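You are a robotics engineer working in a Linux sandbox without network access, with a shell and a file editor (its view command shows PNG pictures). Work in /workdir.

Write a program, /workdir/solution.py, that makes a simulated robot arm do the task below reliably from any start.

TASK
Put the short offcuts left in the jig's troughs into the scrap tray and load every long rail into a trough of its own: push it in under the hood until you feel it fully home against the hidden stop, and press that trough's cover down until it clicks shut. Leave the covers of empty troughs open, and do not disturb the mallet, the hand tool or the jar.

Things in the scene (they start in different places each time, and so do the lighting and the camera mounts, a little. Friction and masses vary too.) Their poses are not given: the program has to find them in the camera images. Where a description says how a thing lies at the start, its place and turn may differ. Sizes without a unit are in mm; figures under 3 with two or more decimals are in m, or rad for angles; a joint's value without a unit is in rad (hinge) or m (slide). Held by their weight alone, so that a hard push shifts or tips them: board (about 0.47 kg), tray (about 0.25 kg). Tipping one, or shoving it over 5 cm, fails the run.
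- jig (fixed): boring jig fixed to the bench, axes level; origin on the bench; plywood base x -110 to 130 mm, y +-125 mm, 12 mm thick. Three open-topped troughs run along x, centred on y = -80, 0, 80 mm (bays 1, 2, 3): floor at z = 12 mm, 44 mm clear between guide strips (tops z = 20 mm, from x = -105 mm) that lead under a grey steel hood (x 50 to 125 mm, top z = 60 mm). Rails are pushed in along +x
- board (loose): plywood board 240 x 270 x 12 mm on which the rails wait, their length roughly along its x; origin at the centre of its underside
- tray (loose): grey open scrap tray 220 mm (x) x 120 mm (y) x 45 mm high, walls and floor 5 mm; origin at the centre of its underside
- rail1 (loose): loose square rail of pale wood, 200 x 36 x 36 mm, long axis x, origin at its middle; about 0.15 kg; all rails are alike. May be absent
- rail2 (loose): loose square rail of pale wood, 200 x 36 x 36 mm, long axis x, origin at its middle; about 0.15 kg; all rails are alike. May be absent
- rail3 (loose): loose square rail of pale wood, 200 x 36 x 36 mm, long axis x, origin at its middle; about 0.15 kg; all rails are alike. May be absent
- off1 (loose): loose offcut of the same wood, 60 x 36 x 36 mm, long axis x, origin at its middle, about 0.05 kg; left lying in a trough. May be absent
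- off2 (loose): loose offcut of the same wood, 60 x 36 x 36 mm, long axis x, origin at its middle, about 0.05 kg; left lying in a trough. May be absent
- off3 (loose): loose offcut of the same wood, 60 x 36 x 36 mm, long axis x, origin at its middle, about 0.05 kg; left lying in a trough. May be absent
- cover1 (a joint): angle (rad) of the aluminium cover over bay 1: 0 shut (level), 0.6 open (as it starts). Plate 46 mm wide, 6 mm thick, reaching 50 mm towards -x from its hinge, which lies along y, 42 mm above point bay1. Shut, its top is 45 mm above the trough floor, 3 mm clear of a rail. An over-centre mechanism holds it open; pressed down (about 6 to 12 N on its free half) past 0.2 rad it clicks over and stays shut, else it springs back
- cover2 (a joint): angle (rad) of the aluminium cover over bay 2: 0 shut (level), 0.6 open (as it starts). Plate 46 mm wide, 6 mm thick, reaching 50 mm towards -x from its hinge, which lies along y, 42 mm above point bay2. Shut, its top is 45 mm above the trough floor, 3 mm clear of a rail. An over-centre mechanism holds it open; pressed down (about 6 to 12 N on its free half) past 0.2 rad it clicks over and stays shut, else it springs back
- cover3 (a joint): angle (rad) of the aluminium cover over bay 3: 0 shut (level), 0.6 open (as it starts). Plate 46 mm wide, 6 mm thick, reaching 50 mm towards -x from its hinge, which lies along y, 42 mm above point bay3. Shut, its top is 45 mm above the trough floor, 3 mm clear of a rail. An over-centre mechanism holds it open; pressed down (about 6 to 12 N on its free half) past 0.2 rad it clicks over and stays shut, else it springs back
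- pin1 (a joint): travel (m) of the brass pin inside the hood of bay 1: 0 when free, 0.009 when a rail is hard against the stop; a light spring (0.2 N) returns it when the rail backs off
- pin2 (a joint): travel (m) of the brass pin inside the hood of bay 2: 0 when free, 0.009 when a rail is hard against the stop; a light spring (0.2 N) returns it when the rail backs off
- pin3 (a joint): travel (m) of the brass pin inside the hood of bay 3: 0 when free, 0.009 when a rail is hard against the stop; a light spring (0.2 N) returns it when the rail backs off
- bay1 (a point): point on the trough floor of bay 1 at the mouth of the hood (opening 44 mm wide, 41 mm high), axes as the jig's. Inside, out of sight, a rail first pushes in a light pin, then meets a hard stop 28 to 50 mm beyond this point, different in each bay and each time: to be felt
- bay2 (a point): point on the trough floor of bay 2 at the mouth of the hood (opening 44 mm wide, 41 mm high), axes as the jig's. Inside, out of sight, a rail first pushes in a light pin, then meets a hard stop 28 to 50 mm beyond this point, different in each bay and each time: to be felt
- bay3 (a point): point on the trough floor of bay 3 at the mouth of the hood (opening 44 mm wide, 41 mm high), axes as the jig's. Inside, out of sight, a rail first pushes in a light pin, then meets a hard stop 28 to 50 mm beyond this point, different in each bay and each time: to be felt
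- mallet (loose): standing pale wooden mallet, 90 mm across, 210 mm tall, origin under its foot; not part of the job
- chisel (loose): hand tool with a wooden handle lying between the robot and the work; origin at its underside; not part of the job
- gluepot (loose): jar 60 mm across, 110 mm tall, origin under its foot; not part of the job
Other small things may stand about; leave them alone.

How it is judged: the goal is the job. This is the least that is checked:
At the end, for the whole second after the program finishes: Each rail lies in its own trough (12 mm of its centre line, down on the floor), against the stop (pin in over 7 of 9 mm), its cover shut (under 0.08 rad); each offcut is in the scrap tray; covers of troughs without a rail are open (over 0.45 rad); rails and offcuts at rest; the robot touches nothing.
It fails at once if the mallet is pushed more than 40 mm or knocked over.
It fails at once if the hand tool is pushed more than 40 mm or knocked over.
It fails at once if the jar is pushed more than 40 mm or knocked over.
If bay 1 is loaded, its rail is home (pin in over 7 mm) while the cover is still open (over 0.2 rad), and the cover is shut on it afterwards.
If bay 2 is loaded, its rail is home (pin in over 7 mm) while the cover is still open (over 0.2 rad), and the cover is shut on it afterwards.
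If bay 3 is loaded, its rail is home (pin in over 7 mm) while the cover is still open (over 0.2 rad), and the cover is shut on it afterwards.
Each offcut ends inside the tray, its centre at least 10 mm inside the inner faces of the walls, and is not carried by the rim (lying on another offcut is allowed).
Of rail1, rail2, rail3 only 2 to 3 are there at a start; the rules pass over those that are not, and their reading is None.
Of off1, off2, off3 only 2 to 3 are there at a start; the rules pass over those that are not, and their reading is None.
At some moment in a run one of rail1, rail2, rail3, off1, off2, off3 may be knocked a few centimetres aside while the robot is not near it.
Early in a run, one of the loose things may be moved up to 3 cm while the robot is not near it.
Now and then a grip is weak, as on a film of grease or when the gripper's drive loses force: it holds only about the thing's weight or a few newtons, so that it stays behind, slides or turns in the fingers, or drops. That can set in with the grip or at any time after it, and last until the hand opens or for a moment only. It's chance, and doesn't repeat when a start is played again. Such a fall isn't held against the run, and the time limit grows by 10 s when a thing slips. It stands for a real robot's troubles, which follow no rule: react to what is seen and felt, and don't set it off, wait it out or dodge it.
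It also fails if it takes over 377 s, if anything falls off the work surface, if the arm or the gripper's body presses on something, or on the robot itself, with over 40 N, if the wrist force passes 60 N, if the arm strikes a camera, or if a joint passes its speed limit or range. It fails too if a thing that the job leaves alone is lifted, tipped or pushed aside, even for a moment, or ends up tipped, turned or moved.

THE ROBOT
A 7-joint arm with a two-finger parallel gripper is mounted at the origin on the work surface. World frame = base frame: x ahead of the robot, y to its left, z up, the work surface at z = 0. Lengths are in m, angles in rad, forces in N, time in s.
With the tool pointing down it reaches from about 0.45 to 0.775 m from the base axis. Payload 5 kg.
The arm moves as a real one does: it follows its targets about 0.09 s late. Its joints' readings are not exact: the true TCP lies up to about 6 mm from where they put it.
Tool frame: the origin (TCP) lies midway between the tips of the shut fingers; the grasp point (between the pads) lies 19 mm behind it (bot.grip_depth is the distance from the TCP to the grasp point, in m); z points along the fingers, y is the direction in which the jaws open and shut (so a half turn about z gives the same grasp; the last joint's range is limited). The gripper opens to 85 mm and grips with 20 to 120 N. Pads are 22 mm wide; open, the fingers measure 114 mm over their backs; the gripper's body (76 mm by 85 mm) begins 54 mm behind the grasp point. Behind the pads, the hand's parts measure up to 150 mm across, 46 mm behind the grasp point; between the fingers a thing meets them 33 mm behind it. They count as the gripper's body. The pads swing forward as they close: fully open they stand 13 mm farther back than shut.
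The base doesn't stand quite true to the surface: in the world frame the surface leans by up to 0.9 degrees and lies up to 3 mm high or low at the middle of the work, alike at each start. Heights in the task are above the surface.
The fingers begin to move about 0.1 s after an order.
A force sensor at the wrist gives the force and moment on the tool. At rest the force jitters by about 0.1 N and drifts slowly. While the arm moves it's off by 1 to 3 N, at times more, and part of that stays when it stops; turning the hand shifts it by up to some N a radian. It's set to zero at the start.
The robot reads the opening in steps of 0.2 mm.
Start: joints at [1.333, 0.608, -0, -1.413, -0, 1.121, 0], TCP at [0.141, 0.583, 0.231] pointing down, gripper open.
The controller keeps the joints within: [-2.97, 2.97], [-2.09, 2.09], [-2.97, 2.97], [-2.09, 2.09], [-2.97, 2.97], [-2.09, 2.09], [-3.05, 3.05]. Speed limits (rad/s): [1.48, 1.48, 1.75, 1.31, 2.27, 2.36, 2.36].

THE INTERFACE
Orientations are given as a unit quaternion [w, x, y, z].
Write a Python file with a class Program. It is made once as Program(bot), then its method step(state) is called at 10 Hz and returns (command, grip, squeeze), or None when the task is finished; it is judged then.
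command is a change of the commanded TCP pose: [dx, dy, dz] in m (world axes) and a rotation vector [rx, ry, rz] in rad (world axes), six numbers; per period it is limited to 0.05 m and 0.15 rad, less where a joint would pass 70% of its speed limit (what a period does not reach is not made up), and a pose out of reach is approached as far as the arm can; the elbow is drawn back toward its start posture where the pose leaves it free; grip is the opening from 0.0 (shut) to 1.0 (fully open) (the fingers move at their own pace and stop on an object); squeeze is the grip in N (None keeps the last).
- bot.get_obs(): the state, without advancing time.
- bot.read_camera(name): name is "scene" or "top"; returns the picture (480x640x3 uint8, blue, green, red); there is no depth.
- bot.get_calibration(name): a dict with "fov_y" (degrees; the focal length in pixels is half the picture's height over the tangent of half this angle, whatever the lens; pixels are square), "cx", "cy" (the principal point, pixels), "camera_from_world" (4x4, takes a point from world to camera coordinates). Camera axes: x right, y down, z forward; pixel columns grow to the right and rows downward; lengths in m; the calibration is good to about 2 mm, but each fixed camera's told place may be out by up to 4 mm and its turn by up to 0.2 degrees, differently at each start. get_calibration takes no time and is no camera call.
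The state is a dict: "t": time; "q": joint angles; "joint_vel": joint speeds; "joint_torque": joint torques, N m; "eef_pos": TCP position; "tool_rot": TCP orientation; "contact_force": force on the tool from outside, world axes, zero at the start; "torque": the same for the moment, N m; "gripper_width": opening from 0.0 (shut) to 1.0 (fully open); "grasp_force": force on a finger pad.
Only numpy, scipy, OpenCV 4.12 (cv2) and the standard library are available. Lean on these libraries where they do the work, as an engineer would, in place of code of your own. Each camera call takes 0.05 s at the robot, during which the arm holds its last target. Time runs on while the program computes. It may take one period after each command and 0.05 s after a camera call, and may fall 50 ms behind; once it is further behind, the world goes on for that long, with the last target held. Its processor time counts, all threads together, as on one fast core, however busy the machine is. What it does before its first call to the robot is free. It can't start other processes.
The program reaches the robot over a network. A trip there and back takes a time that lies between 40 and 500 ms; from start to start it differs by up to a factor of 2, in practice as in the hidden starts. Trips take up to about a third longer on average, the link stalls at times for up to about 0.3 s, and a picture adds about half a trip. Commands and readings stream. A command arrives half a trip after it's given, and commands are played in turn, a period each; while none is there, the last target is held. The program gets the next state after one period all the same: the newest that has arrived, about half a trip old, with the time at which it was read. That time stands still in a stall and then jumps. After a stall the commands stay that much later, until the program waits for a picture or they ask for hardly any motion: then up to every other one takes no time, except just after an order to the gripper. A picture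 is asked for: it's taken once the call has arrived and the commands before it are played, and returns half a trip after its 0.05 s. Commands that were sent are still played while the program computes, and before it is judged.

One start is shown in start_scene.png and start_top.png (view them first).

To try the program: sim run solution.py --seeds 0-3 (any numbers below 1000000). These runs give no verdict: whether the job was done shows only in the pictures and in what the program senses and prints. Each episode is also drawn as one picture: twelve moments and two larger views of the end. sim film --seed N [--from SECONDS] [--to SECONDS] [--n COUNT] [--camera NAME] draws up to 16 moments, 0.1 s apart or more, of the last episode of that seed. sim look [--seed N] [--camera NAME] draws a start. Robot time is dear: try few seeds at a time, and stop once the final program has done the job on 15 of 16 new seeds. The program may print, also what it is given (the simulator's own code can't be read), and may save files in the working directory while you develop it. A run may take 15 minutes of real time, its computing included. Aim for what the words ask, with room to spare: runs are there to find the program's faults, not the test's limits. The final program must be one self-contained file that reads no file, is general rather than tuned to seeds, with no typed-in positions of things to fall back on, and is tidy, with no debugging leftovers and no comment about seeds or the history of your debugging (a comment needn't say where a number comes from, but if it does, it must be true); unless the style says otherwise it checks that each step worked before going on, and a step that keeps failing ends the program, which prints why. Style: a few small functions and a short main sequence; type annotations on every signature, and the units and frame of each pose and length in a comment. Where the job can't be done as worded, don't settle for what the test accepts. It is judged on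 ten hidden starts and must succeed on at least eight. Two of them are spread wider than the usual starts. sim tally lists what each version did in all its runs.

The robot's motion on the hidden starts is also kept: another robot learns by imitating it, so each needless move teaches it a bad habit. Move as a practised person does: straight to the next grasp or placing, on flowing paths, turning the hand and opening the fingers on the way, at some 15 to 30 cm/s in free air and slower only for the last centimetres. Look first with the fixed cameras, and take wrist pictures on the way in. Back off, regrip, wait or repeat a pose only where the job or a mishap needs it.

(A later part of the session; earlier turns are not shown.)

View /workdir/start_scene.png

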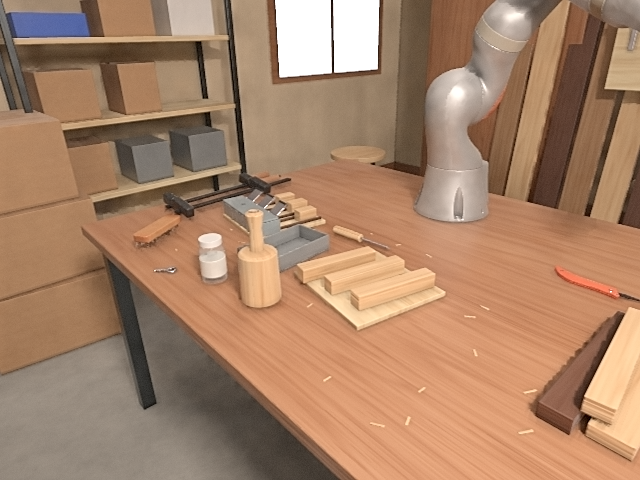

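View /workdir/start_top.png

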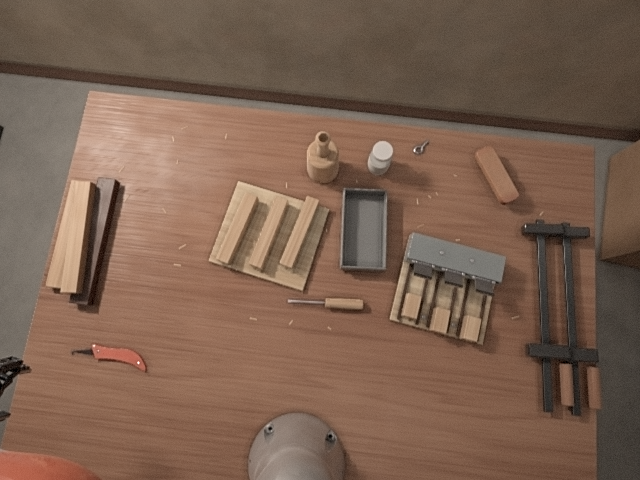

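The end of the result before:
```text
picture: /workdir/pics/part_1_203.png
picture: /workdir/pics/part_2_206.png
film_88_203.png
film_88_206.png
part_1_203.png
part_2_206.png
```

```bash
cd /workdir && sed -n 252,668p solution.py
```

View /workdir/pics/part_1_203.png

View /workdir/pics/part_2_206.png

```text
    step = 0.01 / size[0]
    yaws = about[3] + step * np.arange(-round(turn / step), round(turn / step) + 1)
    found = [face for yaw in yaws for face in face_scores(view, size, np.append(about[:3], [yaw, 0]), reach)]
    return ranked(view, size, found, colour)


def ranked(view: View, size: Size, found: list[Face], colour: Optional[Array]) -> list[Face]:
    """The separate faces, best first, marked down for differing from a colour (by default the plainest face's)."""
    kept: list[Face] = []
    for score, pose in sorted(found, key=lambda face: -face[0]):
        if all((np.abs(local(other, pose)) > np.multiply(size, 0.8)).any() for _, other in kept):
            colour = face_colour(view, size, pose) if colour is None else colour
            brighter, redder, _ = face_colour(view, size, pose) - colour
            kept.append((score - 0.4 * abs(brighter) + min(redder, 0), pose))
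    return sorted(kept, key=lambda face: -face[0])


def overlap(a: Box, b: Box) -> bool:
    """Whether most of box a, seen from above, lies within box b."""
    return np.mean(heights([b], patch(a[0], *a[1][:2], 0.009)) > 0) > 0.5


def find_mallet(views: Sequence[View]) -> Array:
    """The x, y of the upright whose outline, head and handle, shows best in all the views."""
    feet = patch(shifted(WORK_AREA, (0.15, 0, 0)), 0.45, 0.8, 0.007).reshape(-1, 3)
    score = np.ones(len(feet))
    for view in views:
        side = np.cross(feet - view.eye, [0, 0, 1])
        side /= np.linalg.norm(side, axis=1, keepdims=True)
        ends = [[feet + s * radius * side + [0, 0, z] for z in span] for radius, *span in MALLET for s in (-1, 1)]
        score *= edge_score(view, np.moveaxis(ends, 2, 0), 0.08)
    return feet[score.argmax(), :2]


def find_jar(view: View) -> list[Array]:
    """The x, y of every grey patch about as wide as the jar and no longer than it is tall."""
    return [pose[:2] for pose, extent in blobs(view, view.grey, JAR[2] / 2)
            if extent.min() > 0.7 * JAR[0] and extent.max() < JAR[2] + 0.01]


def find_jig(view: View) -> Array:
    """Pose of the jig's origin, from the grey patch of hood and covers and then from its edges."""
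    hood = find_blob(view, view.grey, HOOD[0][2], (0.110, 0.255), 0.05)
    if hood is None:
        raise GiveUp("the jig is not to be seen")
    jig = refine(view, at_height(shifted(hood, (-0.073, 0, 0)), 0), [HOOD, BASE], 0.3, 10)
    return refine(view, jig, [HOOD, BASE, *STRIPS], 0.3, 8)


# ---------------------------------------------------------------- what lies where

@dataclass(eq=False)
class Piece:
    """A rail or an offcut and how it looks from above."""
    size: Size
    pose: Array
    score: float  # how plainly it showed at the start
    colour: Array
    attempts: int = 0
    fresh: bool = True  # it was seen in the latest picture
    astray: bool = False  # it is only known to be somewhere around its pose


class Scene:
    """The things on the bench, kept up to date from the top camera."""

    def __init__(self, bot: Any) -> None:
        self.bot = bot
        view = View(bot, "top")
        self.uprights = np.array([find_mallet([view, View(bot, "scene")]), *find_jar(view)])  # x, y of each
        self.jig = find_jig(view)
        self.tray = find_blob(view, view.grey, TRAY[2], TRAY, 0.04)
        self.board = find_blob(view, view.pale, BOARD[2], np.add(BOARD, 0.015), 0.07)
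        if self.tray is None or self.board is None:
            raise GiveUp("the tray or the board is not to be seen")
        self.tray = square_up(view, self.tray, TRAY)
        rails = find_faces(view, RAIL, shifted(self.board, (0, 0, SIDE)), (0.12, 0.15), 0.8)
        lanes = [shifted(self.jig, (-0.06, bay, FLOOR + SIDE)) for bay in BAYS]
        faces = [face for lane in lanes for face in find_faces(view, OFFCUT, lane, (0.036, 0.006), 0)[:1]]
        offcuts = ranked(view, OFFCUT, faces, None)
        if min(len(rails), len(offcuts)) < 2:
            raise GiveUp("fewer than two rails or two offcuts are to be seen")
        self.todo = [Piece(size, self.exact(view, pose, size), score, face_colour(view, size, pose))
                     for size, found in ((RAIL, rails), (OFFCUT, offcuts))
                     for i, (score, pose) in enumerate(found[:3]) if i < 2 or score > 0.15]
        self.scrap: list[Piece] = []  # the offcuts in the tray
        self.loaded: dict[float, float] = {}  # bay y -> x of its rail's front end, jig frame
        self.dislodged: set[float] = set()  # loaded bays whose rail has been knocked back
        self.reseats = 0

    def bay_of(self, pose: Array) -> Optional[float]:
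        """The y (jig frame) of the trough in which a piece lies, if it does."""
        x, y, z = local(self.jig, pose)
        aligned = abs(np.sin(pose[3] - self.jig[3])) < 0.2 and abs(z - FLOOR - SIDE) < 0.004 and -0.12 < x < 0.05
        return next((bay for bay in BAYS if aligned and abs(y - bay) < 0.008), None)

    def exact(self, view: View, pose: Array, size: Size) -> Array:
        """The pose of a piece from that of its roughly found face; a trough that it lies in lines it up."""
        squared = square_up(view, pose, size)
        bay = self.bay_of(np.append(pose[:3], squared[3:]))
        return squared if bay is None else shifted(self.jig, (local(self.jig, pose)[0], bay, FLOOR + SIDE))

    def boxes(self, without: Optional[Piece]) -> list[Box]:
        """Everything a piece can rest on or a finger can meet."""
        length, width, height = TRAY
        tray = [((0, 0, TRAY_WALL - height), TRAY)]
        for s in (-0.5, 0.5):
            tray += [((s * (length - TRAY_WALL), 0, 0), (2 * TRAY_WALL, width, height)),
                     ((0, s * (width - TRAY_WALL), 0), (length, 2 * TRAY_WALL, height))]
        rails = [((x - RAIL[0] / 2, y, FLOOR + SIDE), RAIL) for y, x in self.loaded.items()]
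        return ([(shifted(self.jig, top), size) for top, size in (BASE, HOOD, *STRIPS, *COVERS, *rails)]
                + [(shifted(self.tray, top), size) for top, size in tray]
                + [(p.pose, p.size) for p in self.todo + self.scrap if p is not without and not p.astray]
                + [(self.board, BOARD)])

    def look(self, hand: Array) -> None:
        """Take a picture and update whatever the arm, with the hand at that pose, does not hide."""
        view = View(self.bot, "top")
        self.tray = follow(view, view.grey, hand, (self.tray, TRAY))
        self.board = follow(view, view.pale, hand, (self.board, BOARD))
        for piece in sorted(self.scrap + self.todo, key=lambda p: p.astray):
            piece.fresh = not hidden(view, hand, (piece.pose, piece.size))
            if piece.fresh:
                piece.astray = not self.track(view, piece, hand) and piece in self.todo
                if piece.size == OFFCUT and not piece.astray:
                    (self.todo if piece in self.todo else self.scrap).remove(piece)
                    (self.scrap if self.in_tray(piece.pose) else self.todo).append(piece)
        for bay, front in self.loaded.items():
            seen, tail = self.rail_front(view, bay), shifted(self.jig, (-0.12, bay, SIDE))
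            if seen < min(front, FARTHEST_STOP) - 0.018 and not hidden(view, hand, (tail, OFFCUT)):
                self.loaded[bay] = seen
                self.dislodged.add(bay)

    def in_tray(self, offcut: Array) -> bool:
        """Whether an offcut at that pose is within the tray's walls, on its floor or else clear of its rim."""
        beyond = np.abs(local(self.tray, patch(offcut, *OFFCUT[:2], SIDE))[..., :2]) - np.divide(TRAY[:2], 2)
        return beyond.max() < (0.015 if offcut[2] < TRAY[2] else 0.004)

    def along_plywood(self, pose: Array) -> bool:
        """Whether a face lies on the board along its grain, where bare plywood can pass for a piece."""
        return heights([(self.board, BOARD)], pose) > 0 and abs(np.sin(pose[3] - self.board[3])) > 0.85

    def rail_front(self, view: View, bay: float) -> float:
        """The x (jig frame) of a loaded rail's front end, from the first edge behind its cover."""
        x = np.arange(-0.08, -0.22, -0.002)
        top = place(self.jig, np.dstack(np.broadcast_arrays(x, bay + np.c_[-0.008:0.009:0.004], FLOOR + SIDE)))
        colour = view.sample(view.colour, top).mean(0)
        return x[np.argmax(np.linalg.norm(colour[4:] - colour[:-4], axis=1) > 0.08) + 4] + RAIL[0]

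    def track(self, view: View, piece: Piece, hand: Array) -> bool:
        """Find a piece again, where it was or else farther afield; False if it does not show."""
        # In the arm's shadow a piece is neither even nor of its usual colour, but its outline still shows.
        outlines = face_scores(view, piece.size, piece.pose, (0.003, 0.003), evenness=0)
        in_place = not piece.astray and any(score > 0.42 for score, _ in outlines)
        if in_place and apart(hand, piece.pose) < 0.18:
            return True
        others = [box for box in self.boxes(piece) if box[1] in (RAIL, OFFCUT)]
        searches = [((0.006, 0.006), 0.05, 0.75 * piece.score), ((0.08, 0.006), 0, 0.75 * piece.score),
                    ((0.09, 0.09), 0.6, 0.2)] if not piece.astray else [((0.18, 0.18), np.pi / 2, 0.2)]
        for reach, turn, least in searches:
            faces = [(score - 0.15 * apart(pose, piece.pose) / reach[0], pose)
                     for score, pose in find_faces(view, piece.size, piece.pose, reach, turn, piece.colour)
                     if score > least + 0.2 * self.along_plywood(pose)
                     and not any(overlap((pose, piece.size), box) for box in others)]
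            if faces:
                pose = self.exact(view, max(faces, key=lambda face: face[0])[1], piece.size)
                if piece.astray or apart(pose, piece.pose) + abs(pose[3] - piece.pose[3]) * piece.size[0] / 2 > 0.007:
                    piece.pose = self.settled(view, piece, pose)
                return True
        return in_place

    def settled(self, view: View, piece: Piece, seen: Array) -> Array:
        """The lowest pose along the line of sight at which a piece rests on what is under it."""
        boxes, covered = self.boxes(piece), cv2.dilate(view.grey, np.ones((5, 5)))
        for z in np.arange(SIDE, TRAVEL_Z, 0.004):
            pose = np.append(view.eye + (seen[:3] - view.eye) * (z - view.eye[2]) / (seen[2] - view.eye[2]), seen[3:])
            under = patch(pose, piece.size[0] - 0.014, SIDE - 0.014, 0.005).reshape(-1, 3)
            plane = np.column_stack([local(pose, under)[:, :2], np.ones(len(under))])
            on_top = view.sample(covered, under[None])[0] < 0.5  # where grey shows instead, it lies beneath
            slope, _, bottom = linprog([0, 0, 1], -plane, -heights(boxes, under) * on_top, bounds=(-1, 1)).x
            if bottom + SIDE < z + 0.003:
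                break
        return np.array([*pose[:2], bottom + SIDE * np.hypot(1, slope), pose[3], -np.arctan(slope)])


def hidden(view: View, hand: Array, box: Box) -> bool:
    """Whether the arm, taken as a chain of balls, stands between the camera and part of a box."""
    reach = wrist(hand)
    span = np.linalg.norm(reach)
    up = np.cross(np.cross(reach, [0, 0, 1]), reach)
    along = (span ** 2 + UPPER_ARM ** 2 - FOREARM ** 2) / (2 * span)
    elbow = along * reach / span + np.sqrt(max(UPPER_ARM ** 2 - along ** 2, 0)) * up / np.linalg.norm(up)
    joints = np.column_stack([[SHOULDER, SHOULDER + elbow, SHOULDER + reach, hand[:3]], [0.09, 0.105, 0.09, 0.05]])
    balls = np.linspace(joints[:-1], joints[1:], 8).reshape(-1, 4)  # x, y, z, radius
    rays = patch(box[0], *box[1][:2], SIDE).reshape(-1, 1, 3) - view.eye
    miss = np.linalg.norm(np.cross(rays, balls[:, :3] - view.eye), axis=-1) / np.linalg.norm(rays, axis=-1)
    return bool((miss < balls[:, 3]).any())


def follow(view: View, layer: Array, hand: Array, box: Box) -> Array:
    """The new pose of the tray or the board if it is in plain view and has moved, else its old one."""
    pose, size = box
    seen = None if hidden(view, hand, box) else find_blob(view, layer, pose[2], size, 0.15 * max(size))
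    return square_up(view, seen, size) if seen is not None and 0.007 < apart(seen, pose) < 0.06 else pose


# ---------------------------------------------------------------- motion

class Way(NamedTuple):
    """A hand pose to pass through, the speed (m/s) towards it and the opening (m) to take up on that leg."""
    pose: Array
    speed: float
    opening: Optional[float] = None


class Arm:
    """The robot's readings in the bench frame, and its moves as generators of orders."""

    def __init__(self, state: dict) -> None:
        self.bias = np.zeros(3)  # where the arm finds a point, less where the camera sees it
        self.calibrated = False
        self.forces: deque[Array] = deque(maxlen=12)
        self.read(state)
        turn = BENCH_TURN.inv() * Rotation.from_quat(np.roll(state["tool_rot"], -1)) * FINGERS_DOWN
        self.pose, self.turn = np.append(self.position, turn.as_euler("ZYX")[:2]), turn  # as commanded
        self.opening, self.squeeze = STROKE, LIGHT_SQUEEZE

    def read(self, state: dict) -> None:
        self.position = BENCH_TURN.inv().apply(state["eef_pos"] - BENCH_ORIGIN) - self.bias
        self.force = np.array(state["contact_force"])
        self.forces.append(self.force)
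        self.width, self.pad_force = state["gripper_width"] * STROKE, state["grasp_force"]

    def empty(self) -> bool:
        return self.width < SIDE - 0.008

    def jolt(self) -> Array:
        """The force that has come on within the last half second or so."""
        return self.force - np.median(self.forces, 0)

    def order(self, pose: Array) -> Order:
        turn = attitude(pose)
        change = BENCH_TURN.apply([(pose - self.pose)[:3], (turn * self.turn.inv()).as_rotvec()])
        self.pose, self.turn = pose, turn
        return change.ravel(), self.opening / STROKE, self.squeeze

    def wait(self, periods: int, until: Callable[[], bool] = bool) -> Steps:
        for _ in range(periods):
            if until():
                break
            yield self.order(self.pose)

    def move(self, ways: Sequence[Way], stop: Callable[[], bool] = bool) -> Steps:
        """Flow through the ways with rounded corners; False if stop() cut the move short."""
        corners, n = np.array([self.pose, *(way.pose for way in ways)]), 20
        path = np.vstack([self.pose, *np.linspace(corners[:-1], corners[1:], n + 1, axis=1)[:, 1:]])
        reach = wrist(path)
        span, radius = np.clip(np.linalg.norm(reach, axis=1), MIN_SPAN, MAX_SPAN), np.hypot(*reach.T[:2])
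        path[:, :2] += reach[:, :2] * (np.sqrt(span ** 2 - reach[:, 2] ** 2) / radius - 1)[:, None]
        elbow = np.arccos((span ** 2 - UPPER_ARM ** 2 - FOREARM ** 2) / (2 * UPPER_ARM * FOREARM))
        steps = np.abs(np.diff(path, axis=0))
        spans = np.max([np.linalg.norm(steps[:, :3], axis=1) / np.repeat([way.speed for way in ways], n),
                        steps[:, 3] / 0.8, steps[:, 4] / 0.5, np.abs(np.diff(elbow)) / 0.8], 0)
        times = np.append(0, np.cumsum(spans))
        ticks = np.arange(-0.1, times[-1] + 0.3, 0.1)
        poses = np.column_stack([np.interp(ticks, times, column) for column in path.T])
        for tick, pose in zip(ticks, convolve1d(poses, [0.1, 0.25, 0.3, 0.25, 0.1], axis=0, mode="nearest")):
            if stop():
                return False
            opening = ways[np.searchsorted(times[n:-1:n], tick)].opening
            self.opening = self.opening if opening is None else opening
            yield self.order(pose)
        return True

    def feel(self, direction: Array, distance: float, limit: float, free: Array,
             adjust: Callable[[Array], Array] = np.array) -> Steps:
        """Creep along a level direction until the force against it, less the free-air force, passes a limit.

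        False if nothing is met within the distance. adjust may alter each pose in other directions.
        """
        start = self.pose[:3] @ direction
        for _ in range(200):
            if (free - self.force) @ direction > limit:
                return True
            if self.position @ direction > start + distance:
                break
            step = np.clip((self.position - self.pose[:3]) @ direction + LEAD, 0, LEAD / 3)
            yield self.order(adjust(self.pose + np.append(step * direction, [0, 0])))
        return False


# ---------------------------------------------------------------- the job

class Grip(NamedTuple):
    """How a piece sits in the hand: TCP ahead of its middle (m), and the hand's pitch against it (rad)."""
    ahead: float
    lean: float

    def hand(self, piece: Array) -> Array:
        return shifted(piece, (self.ahead, 0, -GRIP_DEPTH), pitch=self.lean)


def rail_grip(*poses: Array) -> Grip:
    """A grip that reaches a rail at these poses, far enough behind its middle to stay clear of the open cover."""
    def leaning(lean: float) -> Grip:
        return Grip(-0.030 - 0.1 * lean, lean)

    return leaning(max(least_pitch(lambda lean: leaning(lean).hand(pose)) for pose in poses))


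def rail_at(jig: Array, bay: float, x: float, lift: float, pitch: float) -> Array:
    """Pose of a rail whose lower front edge is at x (jig frame), lift above a trough's floor."""
    return shifted(shifted(jig, (x, bay, FLOOR + lift), pitch=pitch), (-RAIL[0] / 2, 0, SIDE))


def finger_room(scene: Scene, piece: Piece, hand: Array) -> Array:
    """The free width to the right and to the left of a piece, at a hand pose on it."""
    gaps = np.arange(0.004, 0.05, 0.002)
    x, y = np.meshgrid(np.linspace(-0.016, 0.016, 7), SIDE / 2 + gaps)
    points = place(hand, np.array([np.dstack([x, s * y, 0 * x]) for s in (-1, 1)]))
    blocked = (heights(scene.boxes(piece), points) > hand[2] - 0.004).any(-1)
    return np.where(blocked, gaps, gaps[-1]).min(-1)


def offcut_grip(scene: Scene, piece: Piece) -> Grip:
    """A grip that reaches an offcut and the tray: at its middle, unless a neighbour or a cover is in the way."""
    def room(ahead: float) -> float:
        return min(*finger_room(scene, piece, Grip(ahead, 0).hand(piece.pose)), 2 * FINGER)

    ahead = max((0.0, -0.024, 0.024), key=room)
    if scene.bay_of(piece.pose) is not None:
        ahead = np.clip(-0.030 - local(scene.jig, piece.pose)[0], -0.026, ahead)
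    ends = piece.pose, *tray_slot(scene)
    return Grip(ahead, max(least_pitch(lambda lean: Grip(ahead, lean).hand(end)) for end in ends))


def pads_level(hand: Array, opening: float) -> Array:
    """A grip's hand pose, lowered so that at a wider opening the pads stand at their gripping height."""
    return shifted(hand, (0, 0, -PAD_SWING * (opening ** 2 - SIDE ** 2) / STROKE ** 2))


def close_fingers(arm: Arm, scene: Scene, hand: Array) -> Steps:
    """Grip at a hand pose without pressing the piece down, and look round meanwhile; False if nothing is held.

    A grip that feels crooked or weak is eased and taken again.
    """
    arm.squeeze = LIGHT_SQUEEZE
    for opening in np.linspace(arm.opening, SIDE, 4)[1:]:
        arm.opening = opening + 0.003
        yield arm.order(pads_level(hand, opening))
    arm.opening = 0.0
    yield from arm.wait(1)
    scene.look(arm.pose)
    yield from arm.wait(1)
    yield from arm.wait(4, lambda: arm.pad_force > 15 or arm.empty())
    for _ in range(2):
        if arm.empty() or (arm.width < SIDE and abs(arm.pad_force - LIGHT_SQUEEZE) < 4) or np.hypot(*arm.force[:2]) > 6:
            break
        for opening, periods in ((SIDE + 0.005, 2), (0.0, 6)):
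            arm.opening = opening
            yield from arm.wait(periods)
    return not arm.empty()


def open_fingers(arm: Arm) -> Steps:
    arm.opening = max(LET_GO, arm.width + 0.008)
    yield from arm.wait(3)


def pick(arm: Arm, scene: Scene, piece: Piece, grip: Grip) -> Steps:
    """Go to a piece and grip it; returns the force read in free air there, or None if it was missed."""
    hand = grip.hand(piece.pose)
    room = finger_room(scene, piece, hand)
    if room.min() < FINGER:
        raise GiveUp("there is no room for the fingers beside a piece")
    right, left = np.clip((room - FINGER) / 2, 0.003, 0.016)
    hand = shifted(hand, (0, (left - right) / 2, 0))
    clear, opening = max(0.11, hand[2] + 0.05), SIDE + left + right
    yield from arm.move([Way(at_height(arm.pose, max(arm.pose[2], clear)), BRISK),
                         Way(at_height(hand, clear), FAST, opening),
                         Way(at_height(hand, hand[2] + 0.025), BRISK), Way(pads_level(hand, opening), SLOW)])
    free = np.median(list(arm.forces)[-3:], 0)
    return free if (yield from close_fingers(arm, scene, hand)) else None


def feel_trough(arm: Arm, scene: Scene, bay: float, free: Array) -> Steps:
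    """Touch a guide strip with the offcut in hand, to learn the sideways error between arm and camera."""
    left = attitude(scene.jig).apply([0, 1, 0])
    yield arm.order(at_height(arm.pose, arm.pose[2] + 0.001))
    towards = -left if (arm.force - free) @ left > 3 else left
    if (yield from arm.feel(towards, 2.5 * PLAY, 4, free)):
        press = (free - arm.force) @ towards
        beyond = PLAY + press * SIDE_GIVE + max(arm.width - SIDE, 0) / 2
        error = left * (local(scene.jig, arm.position - beyond * towards)[1] - bay)
        arm.bias, arm.pose, arm.calibrated = arm.bias + error, arm.pose - np.append(error, [0, 0]), True
        yield arm.order(arm.pose + np.append(left * (bay - local(scene.jig, arm.pose)[1]), [0, 0]))


def tray_slot(scene: Scene) -> tuple[Array, Array]:
    """Poses at which the next offcut comes down into the tray, with room around it, and at which it is left.

    It is slid up to the end of the row if that is needed to fit three; with no room left it goes on top of another.
    """
    def free_run(y: float, half_width: float) -> Array:
        """Distance from each of xs to the nearest thing in a lane along the tray."""
        return np.abs(xs - np.c_[np.append(xs[[0, -1]], xs[taken[abs(ys - y) < half_width].any(0)])]).min(0)

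    boxes = scene.boxes(None)
    packing = len(scene.scrap) < 2 and sum(piece.size == OFFCUT for piece in scene.todo + scene.scrap) > 2
    xs = np.linspace(0.11, -0.11, 111) * np.copysign(1, WORK_AREA[0] - scene.tray[0])  # tray frame
    ys = np.linspace(-0.048, 0.048, 25)
    taken = heights(boxes, place(scene.tray, np.stack(np.meshgrid(xs, ys, 0), -1)))[..., 0] > 2 * TRAY_WALL
    for y in (0, -0.012, 0.012):
        margin = np.minimum(free_run(y, 0.024) - OFFCUT[0] / 2, free_run(y, 0.038) - 0.012)  # offcut; fingers
        if margin.max() > 0.003:
            enter = xs[np.argmax(margin >= min(margin.max(), 0.028))]
            leave = xs[np.argmax((margin > 0.001) & (abs(xs - enter) < 0.03))] if packing else enter
```

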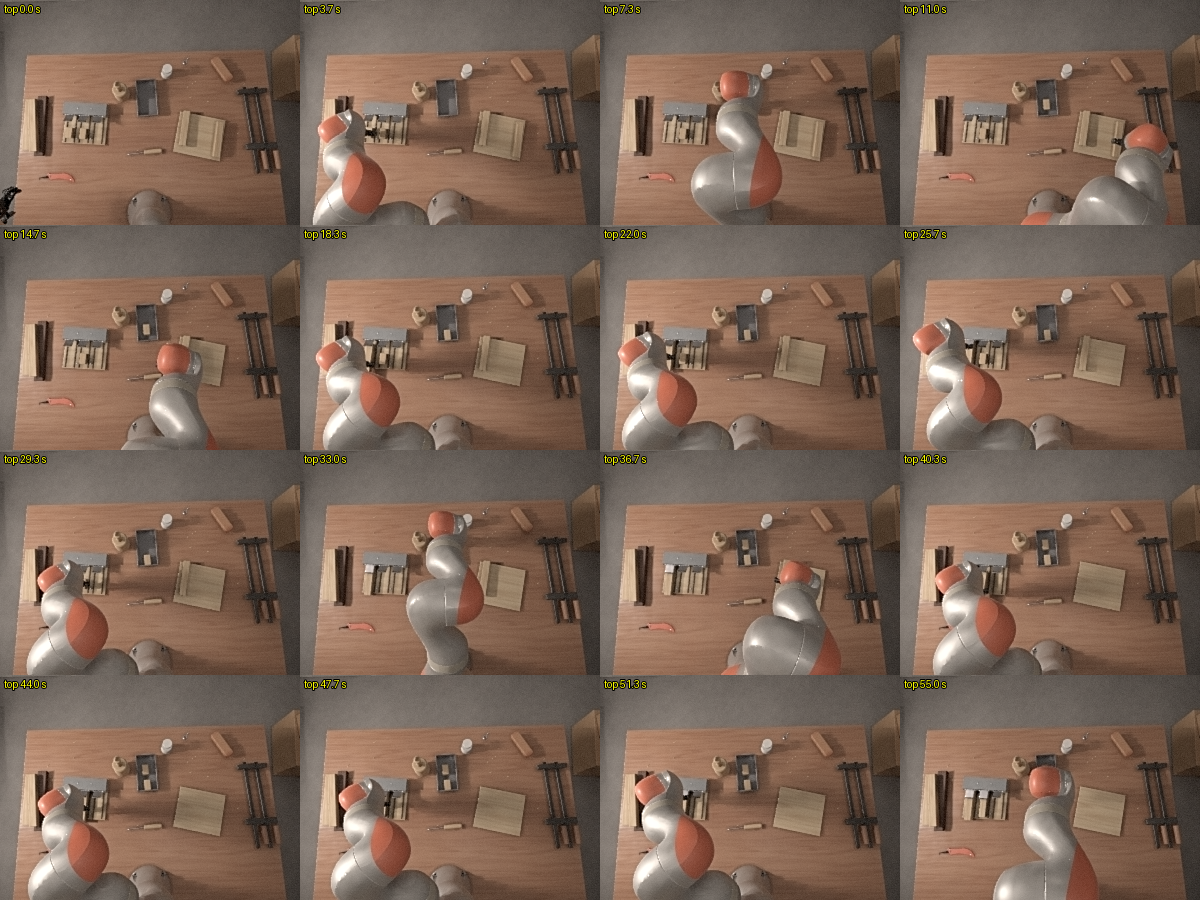

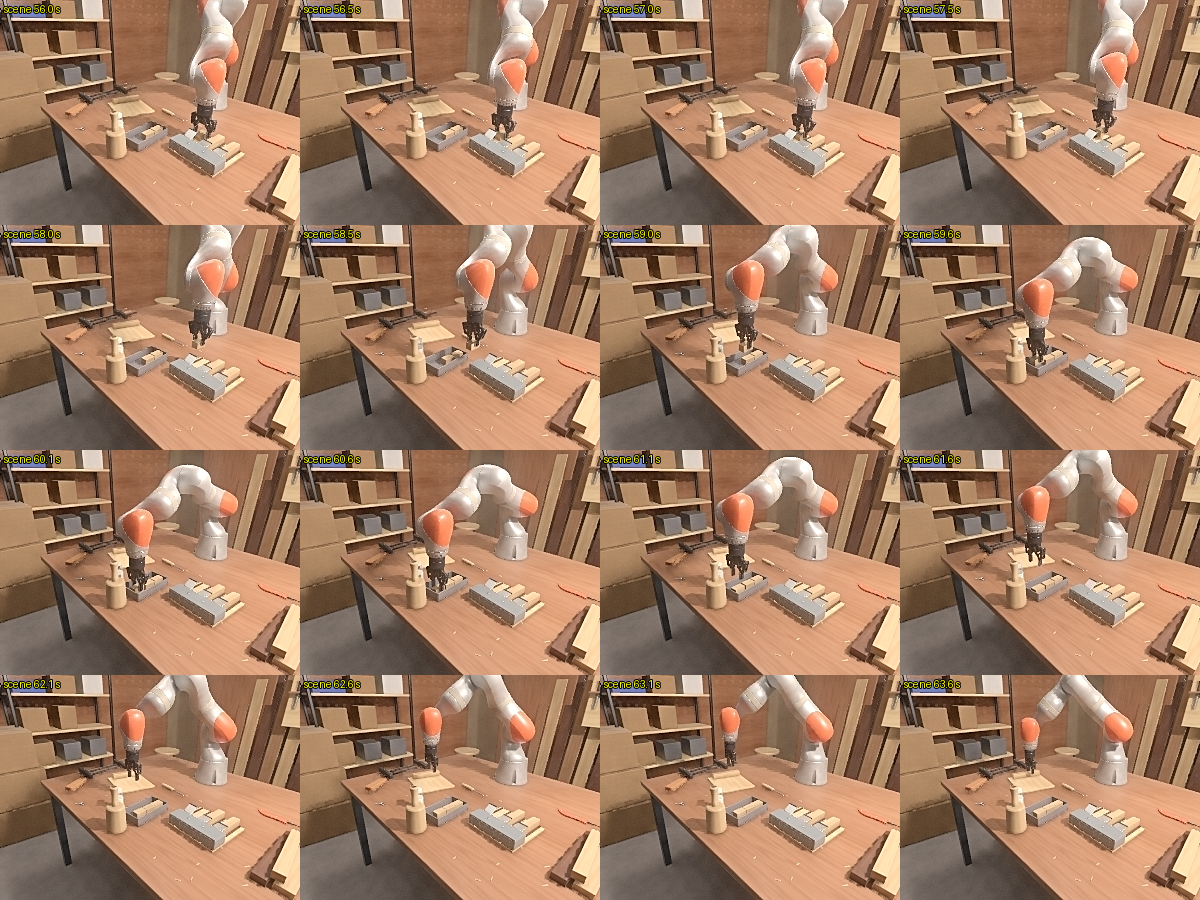

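```bash
cd /workdir && for s in $(seq 200 215); do sim film --seed $s --n 2 --camera top; done; sim film --seed 206 --from 60.5 --to 63.6 --n 4 --camera top; python3 -c "
import cv2,glob
for f in sorted(glob.glob('pics/part_*_20[06].png')): print(f,cv2.imread(f).shape)"
```

```text
picture: /workdir/pics/part_3_200.png
picture: /workdir/pics/part_4_201.png
picture: /workdir/pics/part_5_202.png
picture: /workdir/pics/part_6_203.png
picture: /workdir/pics/part_7_204.png
picture: /workdir/pics/part_8_205.png
picture: /workdir/pics/part_9_206.png
picture: /workdir/pics/part_10_207.png
picture: /workdir/pics/part_11_208.png
picture: /workdir/pics/part_12_209.png
picture: /workdir/pics/part_13_210.png
picture: /workdir/pics/part_14_211.png
picture: /workdir/pics/part_15_212.png
picture: /workdir/pics/part_16_213.png
picture: /workdir/pics/part_17_214.png
picture: /workdir/pics/part_18_215.png
picture: /workdir/pics/part_19_206.png
pics/part_19_206.png (900, 1200, 3)
pics/part_2_206.png (900, 1200, 3)
pics/part_3_200.png (450, 1200, 3)
pics/part_9_206.png (450, 1200, 3)
```

```bash
cd /workdir && python3 -c "
import cv2,numpy as np
T=[]
for i,s in enumerate(range(200,216)):
    im=cv2.imread(f'pics/part_{i+3}_{s}.png'); a,b=im[:,:600],im[:,600:]
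    d=cv2.addWeighted(a,0.4,cv2.absdiff(a,b),3,0)[90:400,60:560]
    cv2.putText(d,str(s),(5,20),0,0.7,(0,255,255),2);T.append(d)
cv2.imwrite('a.png',np.vstack([np.hstack(T[i:i+4]) for i in range(0,16,4)]))"
```

View /workdir/a.png

View /workdir/pics/part_19_206.png

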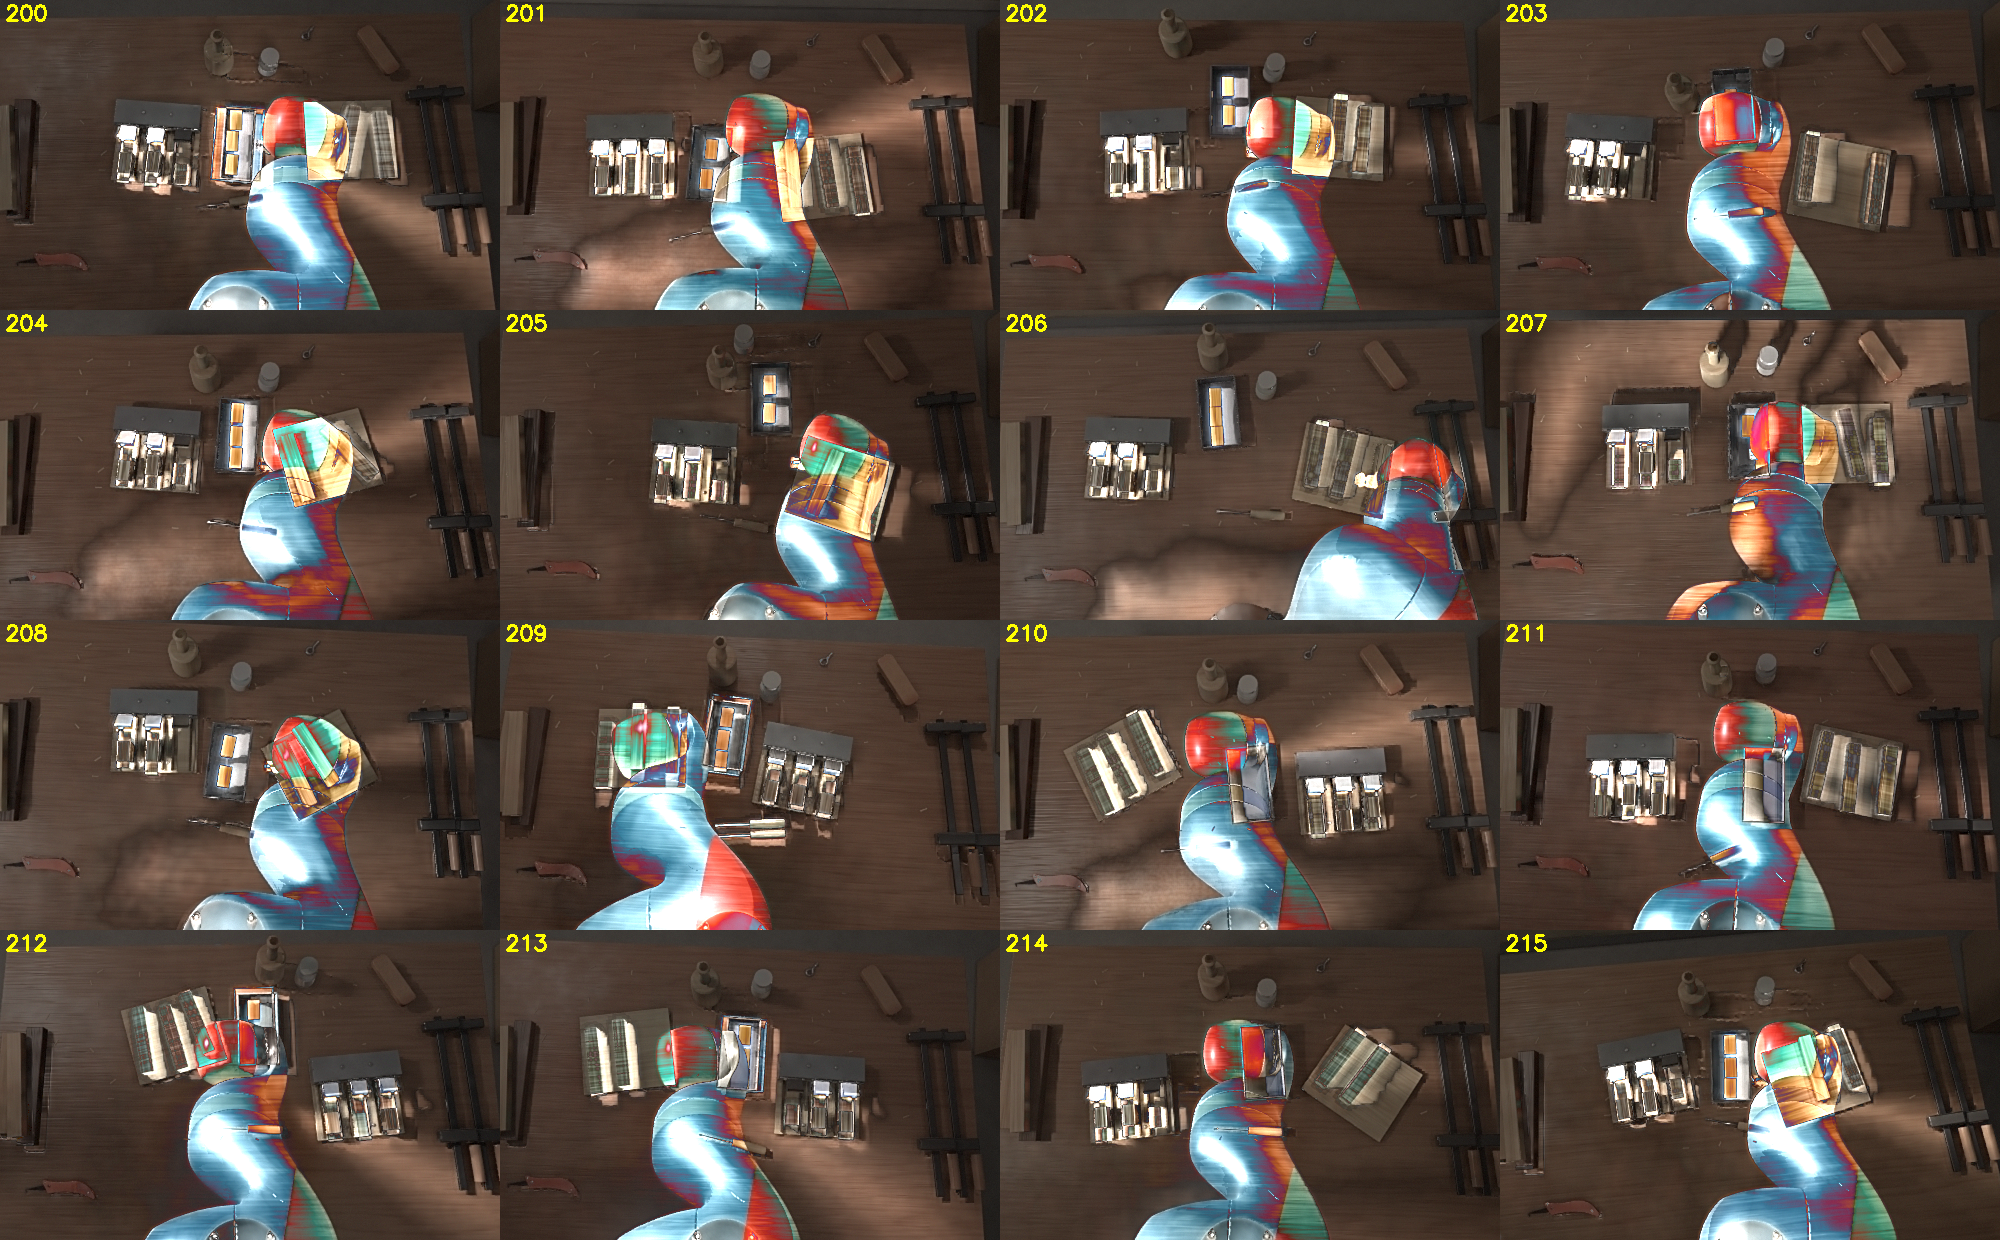

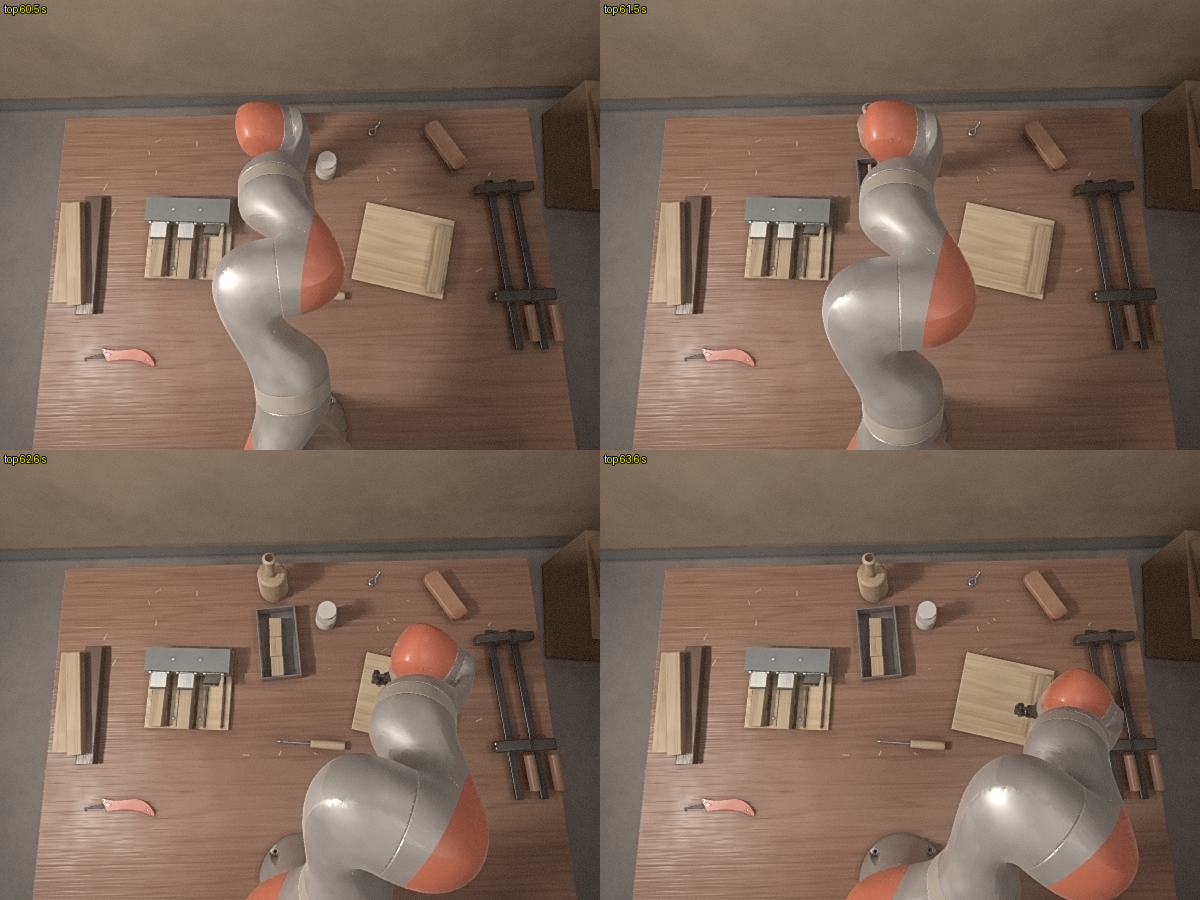

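```bash
cd /workdir && sim film --seed 209 --n 16 --camera top; cat dev.py hook.py pics.py chk.py; python3 dev.py 206 | tail -30
```

View /workdir/pics/part_20_209.png

```text
picture: /workdir/pics/part_20_209.png
import sys,subprocess,re,os,pickle,numpy as np
def read(s):
    f=open(f'logs/s{s}.pkl','rb');o=[]
    try:
        while 1:o.append(pickle.load(f))
    except Exception:return o
def rows(s,a,b):
    from solution import local
    np.set_printoptions(precision=1,suppress=True,linewidth=200,floatmode='fixed')
    L=read(s);j=[x[1] for x in L if x[0]=='jig'][0];z=j*[0,0,0,1,0]
    for x in L:
        if x[0]=='ev' and a<=float(x[1].split()[0])<=b:print(x[1])
        if x[0]=='row' and a<=x[1][0]<=b:
            r=x[1];print(f'{r[0]:.2f}',local(j,r[1:4])*1e3,f'{r[5]:.3f}',local(j,r[6:9])*1e3,'F',local(z,r[9:12]),f'Ty {local(z,r[12:15])[1]:.2f} w{r[15]*1e3:.1f} {r[16]:.0f}')
if __name__=='__main__':
    if sys.argv[1]=='rows':rows(sys.argv[2],*map(float,sys.argv[3:]));sys.exit()
    os.makedirs('logs',exist_ok=True)
    open('devsol.py','w').write(open('solution.py').read()+open('hook.py').read()+(open(os.environ['X']).read() if 'X' in os.environ else ''))
    t=subprocess.run(['sim','run','devsol.py','--seeds',sys.argv[1]],capture_output=True,text=True);t=t.stdout+t.stderr
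    for blk in re.split(r'(?=^seed \d+:)',t,flags=re.M):
        print('\n'.join(l.replace('(forces smoothed over 0.04 s; joint_speed as a share of its limit)','') for l in blk.splitlines() if not re.match(r'\s*(KEY|printed)',l)))
        m=re.match(r'seed (\d+):.*?KEY (\d+)',blk,re.S)
        if m:
            os.rename(f'logs/k{m[2]}.pkl',f'logs/s{m[1]}.pkl')
            for x in read(m[1]):
                if x[0]=='ev' and (len(sys.argv)>2 or re.search('MOVED|NEW|bias|False|> (regrip|search|reseat|part)|< push|pick None',x[1])):print('     ',x[1])

# ---- dev logging
import pickle as _pk, os as _os
np.set_printoptions(precision=1,suppress=True,linewidth=200)
_L={'rows':[],'pics':[],'ev':[]};_S={'t':0}
def _say(*a):
    m=f"{_S['t']:.1f} "+' '.join(map(str,a));_L['ev'].append(m);_out(('ev',m))
def _out(x):
    if 'f' in _S:_pk.dump(x,_S['f']);_S['f'].flush()
def _wrap(n):
    f=globals()[n]
    def g(*a,**k):
        _say('>',n);r=yield from f(*a,**k);_say('<',n,np.round(r*1e3,1) if isinstance(r,float) else r,*(['bias',a[0].bias*1e3] if n=='feel_trough' else [round(a[1].loaded[a[2]]*1e3)] if n=='push_home' else []));return r
    globals()[n]=g
for _n in 'pick feel_trough scrap_offcut insert_rail regrip push_home shut_cover load_rail search reseat_rail part_rails'.split():_wrap(_n)
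_look=Scene.look;_init=Scene.__init__
def _d(p):return ('R' if p.size==RAIL else 'O')+str(p.pose*[1e3,1e3,1e3,57.3,57.3])
def look(s,h,*a):
    old={p:(p.pose.copy(),p.astray) for p in s.todo+s.scrap};t=s.tray.copy();r=_look(s,h,*a)
    for p,(q,a) in old.items():
        if p.astray or a or np.abs((p.pose-q)*[1,1,1,.05,.05]).max()>.007:_say('MOVED',_d(p),(p.pose-q)*[1e3,1e3,1e3,57,57],'astray',a,p.astray)
    for p in s.todo:
        if p not in old:_say('NEW',_d(p))
    if np.abs(t-s.tray)[:2].max()>.004:_say('MOVED tray',(s.tray-t)*[1e3,1e3,1e3,57,57])
    _say('look',''.join(('R' if p.size==RAIL else 'O') if p.fresh else '-' for p in s.todo),'tray' if (t!=s.tray).any() else '');return r
def init(s,b):
    _init(s,b);_S['scene']=s;_say('INIT jig',s.jig*[1e3,1e3,1,57,1],*[_d(p)+f'{p.score:.2f}' for p in s.todo]);_out(('jig',s.jig))
Scene.look=look;Scene.__init__=init
class _Bot:
    def __init__(s,b):s.b=b
    def __getattr__(s,n):return getattr(s.b,n)
    def read_camera(s,n):
        im=s.b.read_camera(n)
        if 'f' not in _S:
            k=int(im.astype(np.int64).sum());print('KEY',k);_S['f']=open(f'logs/k{k}.pkl','wb')
        _out(('pic',_S['t'],n,im,s.b.get_calibration(n),_S['arm'].pose));return im
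_P=Program
class Program(_P):
    def __init__(s,b):super().__init__(_Bot(b));_S['arm']=s.arm
    def step(s,st):
        _S['t']=st['t'];r=super().step(st);a=s.arm
        _out(('row',np.r_[st['t'],a.pose,a.position,a.force,st['torque'],a.width,a.pad_force,st['q']]))
        return r
import sys,cv2,numpy as np
from dev import read
O=[]
for a in sys.argv[1:]:
    s,t=a.split(':');P=[x for x in read(s) if x[0]=='pic' and x[2]=='top']
    for p in (P if t=='all' else [min(P,key=lambda x:abs(x[1]-float(t)))]):
        o=p[3][100:400,110:540].copy();cv2.putText(o,f'{s}:{p[1]:.1f}',(5,20),0,.6,(0,255,255),1);O.append(o)
n=3 if len(O)<=9 else 4
while len(O)%n:O.append(O[0]*0)
cv2.imwrite('a.png',cv2.resize(np.vstack([np.hstack(O[i:i+n]) for i in range(0,len(O),n)]),None,fx=4/n,fy=4/n,interpolation=cv2.INTER_CUBIC))
from tv import *
NO[16]=3;NO[19]=2
for i in range(24):
    d=load(i);S=Scene(B(d));v=View(B(d),'top');n=sum(p.size==RAIL for p in S.todo)
    F=ranked(v,OFFCUT,[f for b in BAYS for f in find_faces(v,OFFCUT,shifted(S.jig,(-.06,b,.048)),(.036,.006),0)[:1]],None)
    print(i,n==NR[i],len(S.todo)-n==NO[i],NO[i],np.array([f[0] for f in F]),NR[i],np.array([f[0] for f in find_faces(v, RAIL, shifted(S.board, (0, 0, SIDE)), (0.12, 0.15), 0.8)[:4]]),np.array([rail_room(S,p) for p in S.todo[:n]]),[local(S.tray,p)[0].round(3).item() for p in tray_slot(S)])

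seed 206: ran (94.11 s, 0.84 s of it while the program computed)
  peaks : {'wrist_N': 28.82, 'joint_speed': 0.61}
    Missed or lost the rail: looking for it.
    Missed or lost the rail: looking for it.
    Done: 3 offcuts in the tray, 3 rails home under shut covers.
seed 206 drawn, picture: /workdir/pics/film_89_206.png
1 run
      5.8 < feel_trough None bias [0.1 1.6 0. ]
      9.2 MOVED R[ 463.5 -408.5   48.   -13.9    0. ] [ 5.2 -9.5  0.  -3.2  0. ] astray False False
      12.7 MOVED O[601.1  64.4  41.    1.8   0. ] [ 0.2  8.6  0.  -2.3  0. ] astray False False
      14.0 < insert_rail False
      14.0 < load_rail False
      14.0 > search
      14.0 MOVED R[ 510.5 -218.4   48.    -3.6    0. ] [0. 0. 0. 0. 0.] astray True True
      16.4 MOVED R[ 510.5 -218.4   48.    -3.6    0. ] [0. 0. 0. 0. 0.] astray True True
      16.4 MOVED R[ 462.3 -400.9   48.   -15.2    0. ] [-1.3  7.6  0.  -1.3  0. ] astray False False
      20.1 MOVED R[ 542.6 -217.9   48.   -13.3    0. ] [32.1  0.5  0.  -9.7  0. ] astray True False
      35.3 < push_home None 92
      48.3 MOVED O[665.2  69.   41.    0.2   0. ] [ 2.4  8.9  0.  -3.9  0. ] astray False False
      49.4 < insert_rail False
      49.4 < load_rail False
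      49.4 > search
      49.4 MOVED R[ 477.6 -292.7   48.    -3.6    0. ] [0. 0. 0. 0. 0.] astray True True
      51.9 MOVED R[ 504.9 -292.4   48.   -17.8    0. ] [ 27.4   0.3   0.  -14.2   0. ] astray True False
      64.4 < push_home None 81
      73.1 MOVED R[ 464.  -408.2   48.   -14.     0. ] [ 5.5 -8.6  0.  -2.9  0. ] astray False False
      77.5 MOVED O[710.4  68.4  73.2   0.9  41.4] [-24.2   3.1  32.2  -3.1  41.1] astray False False
      87.5 < push_home None 84
```

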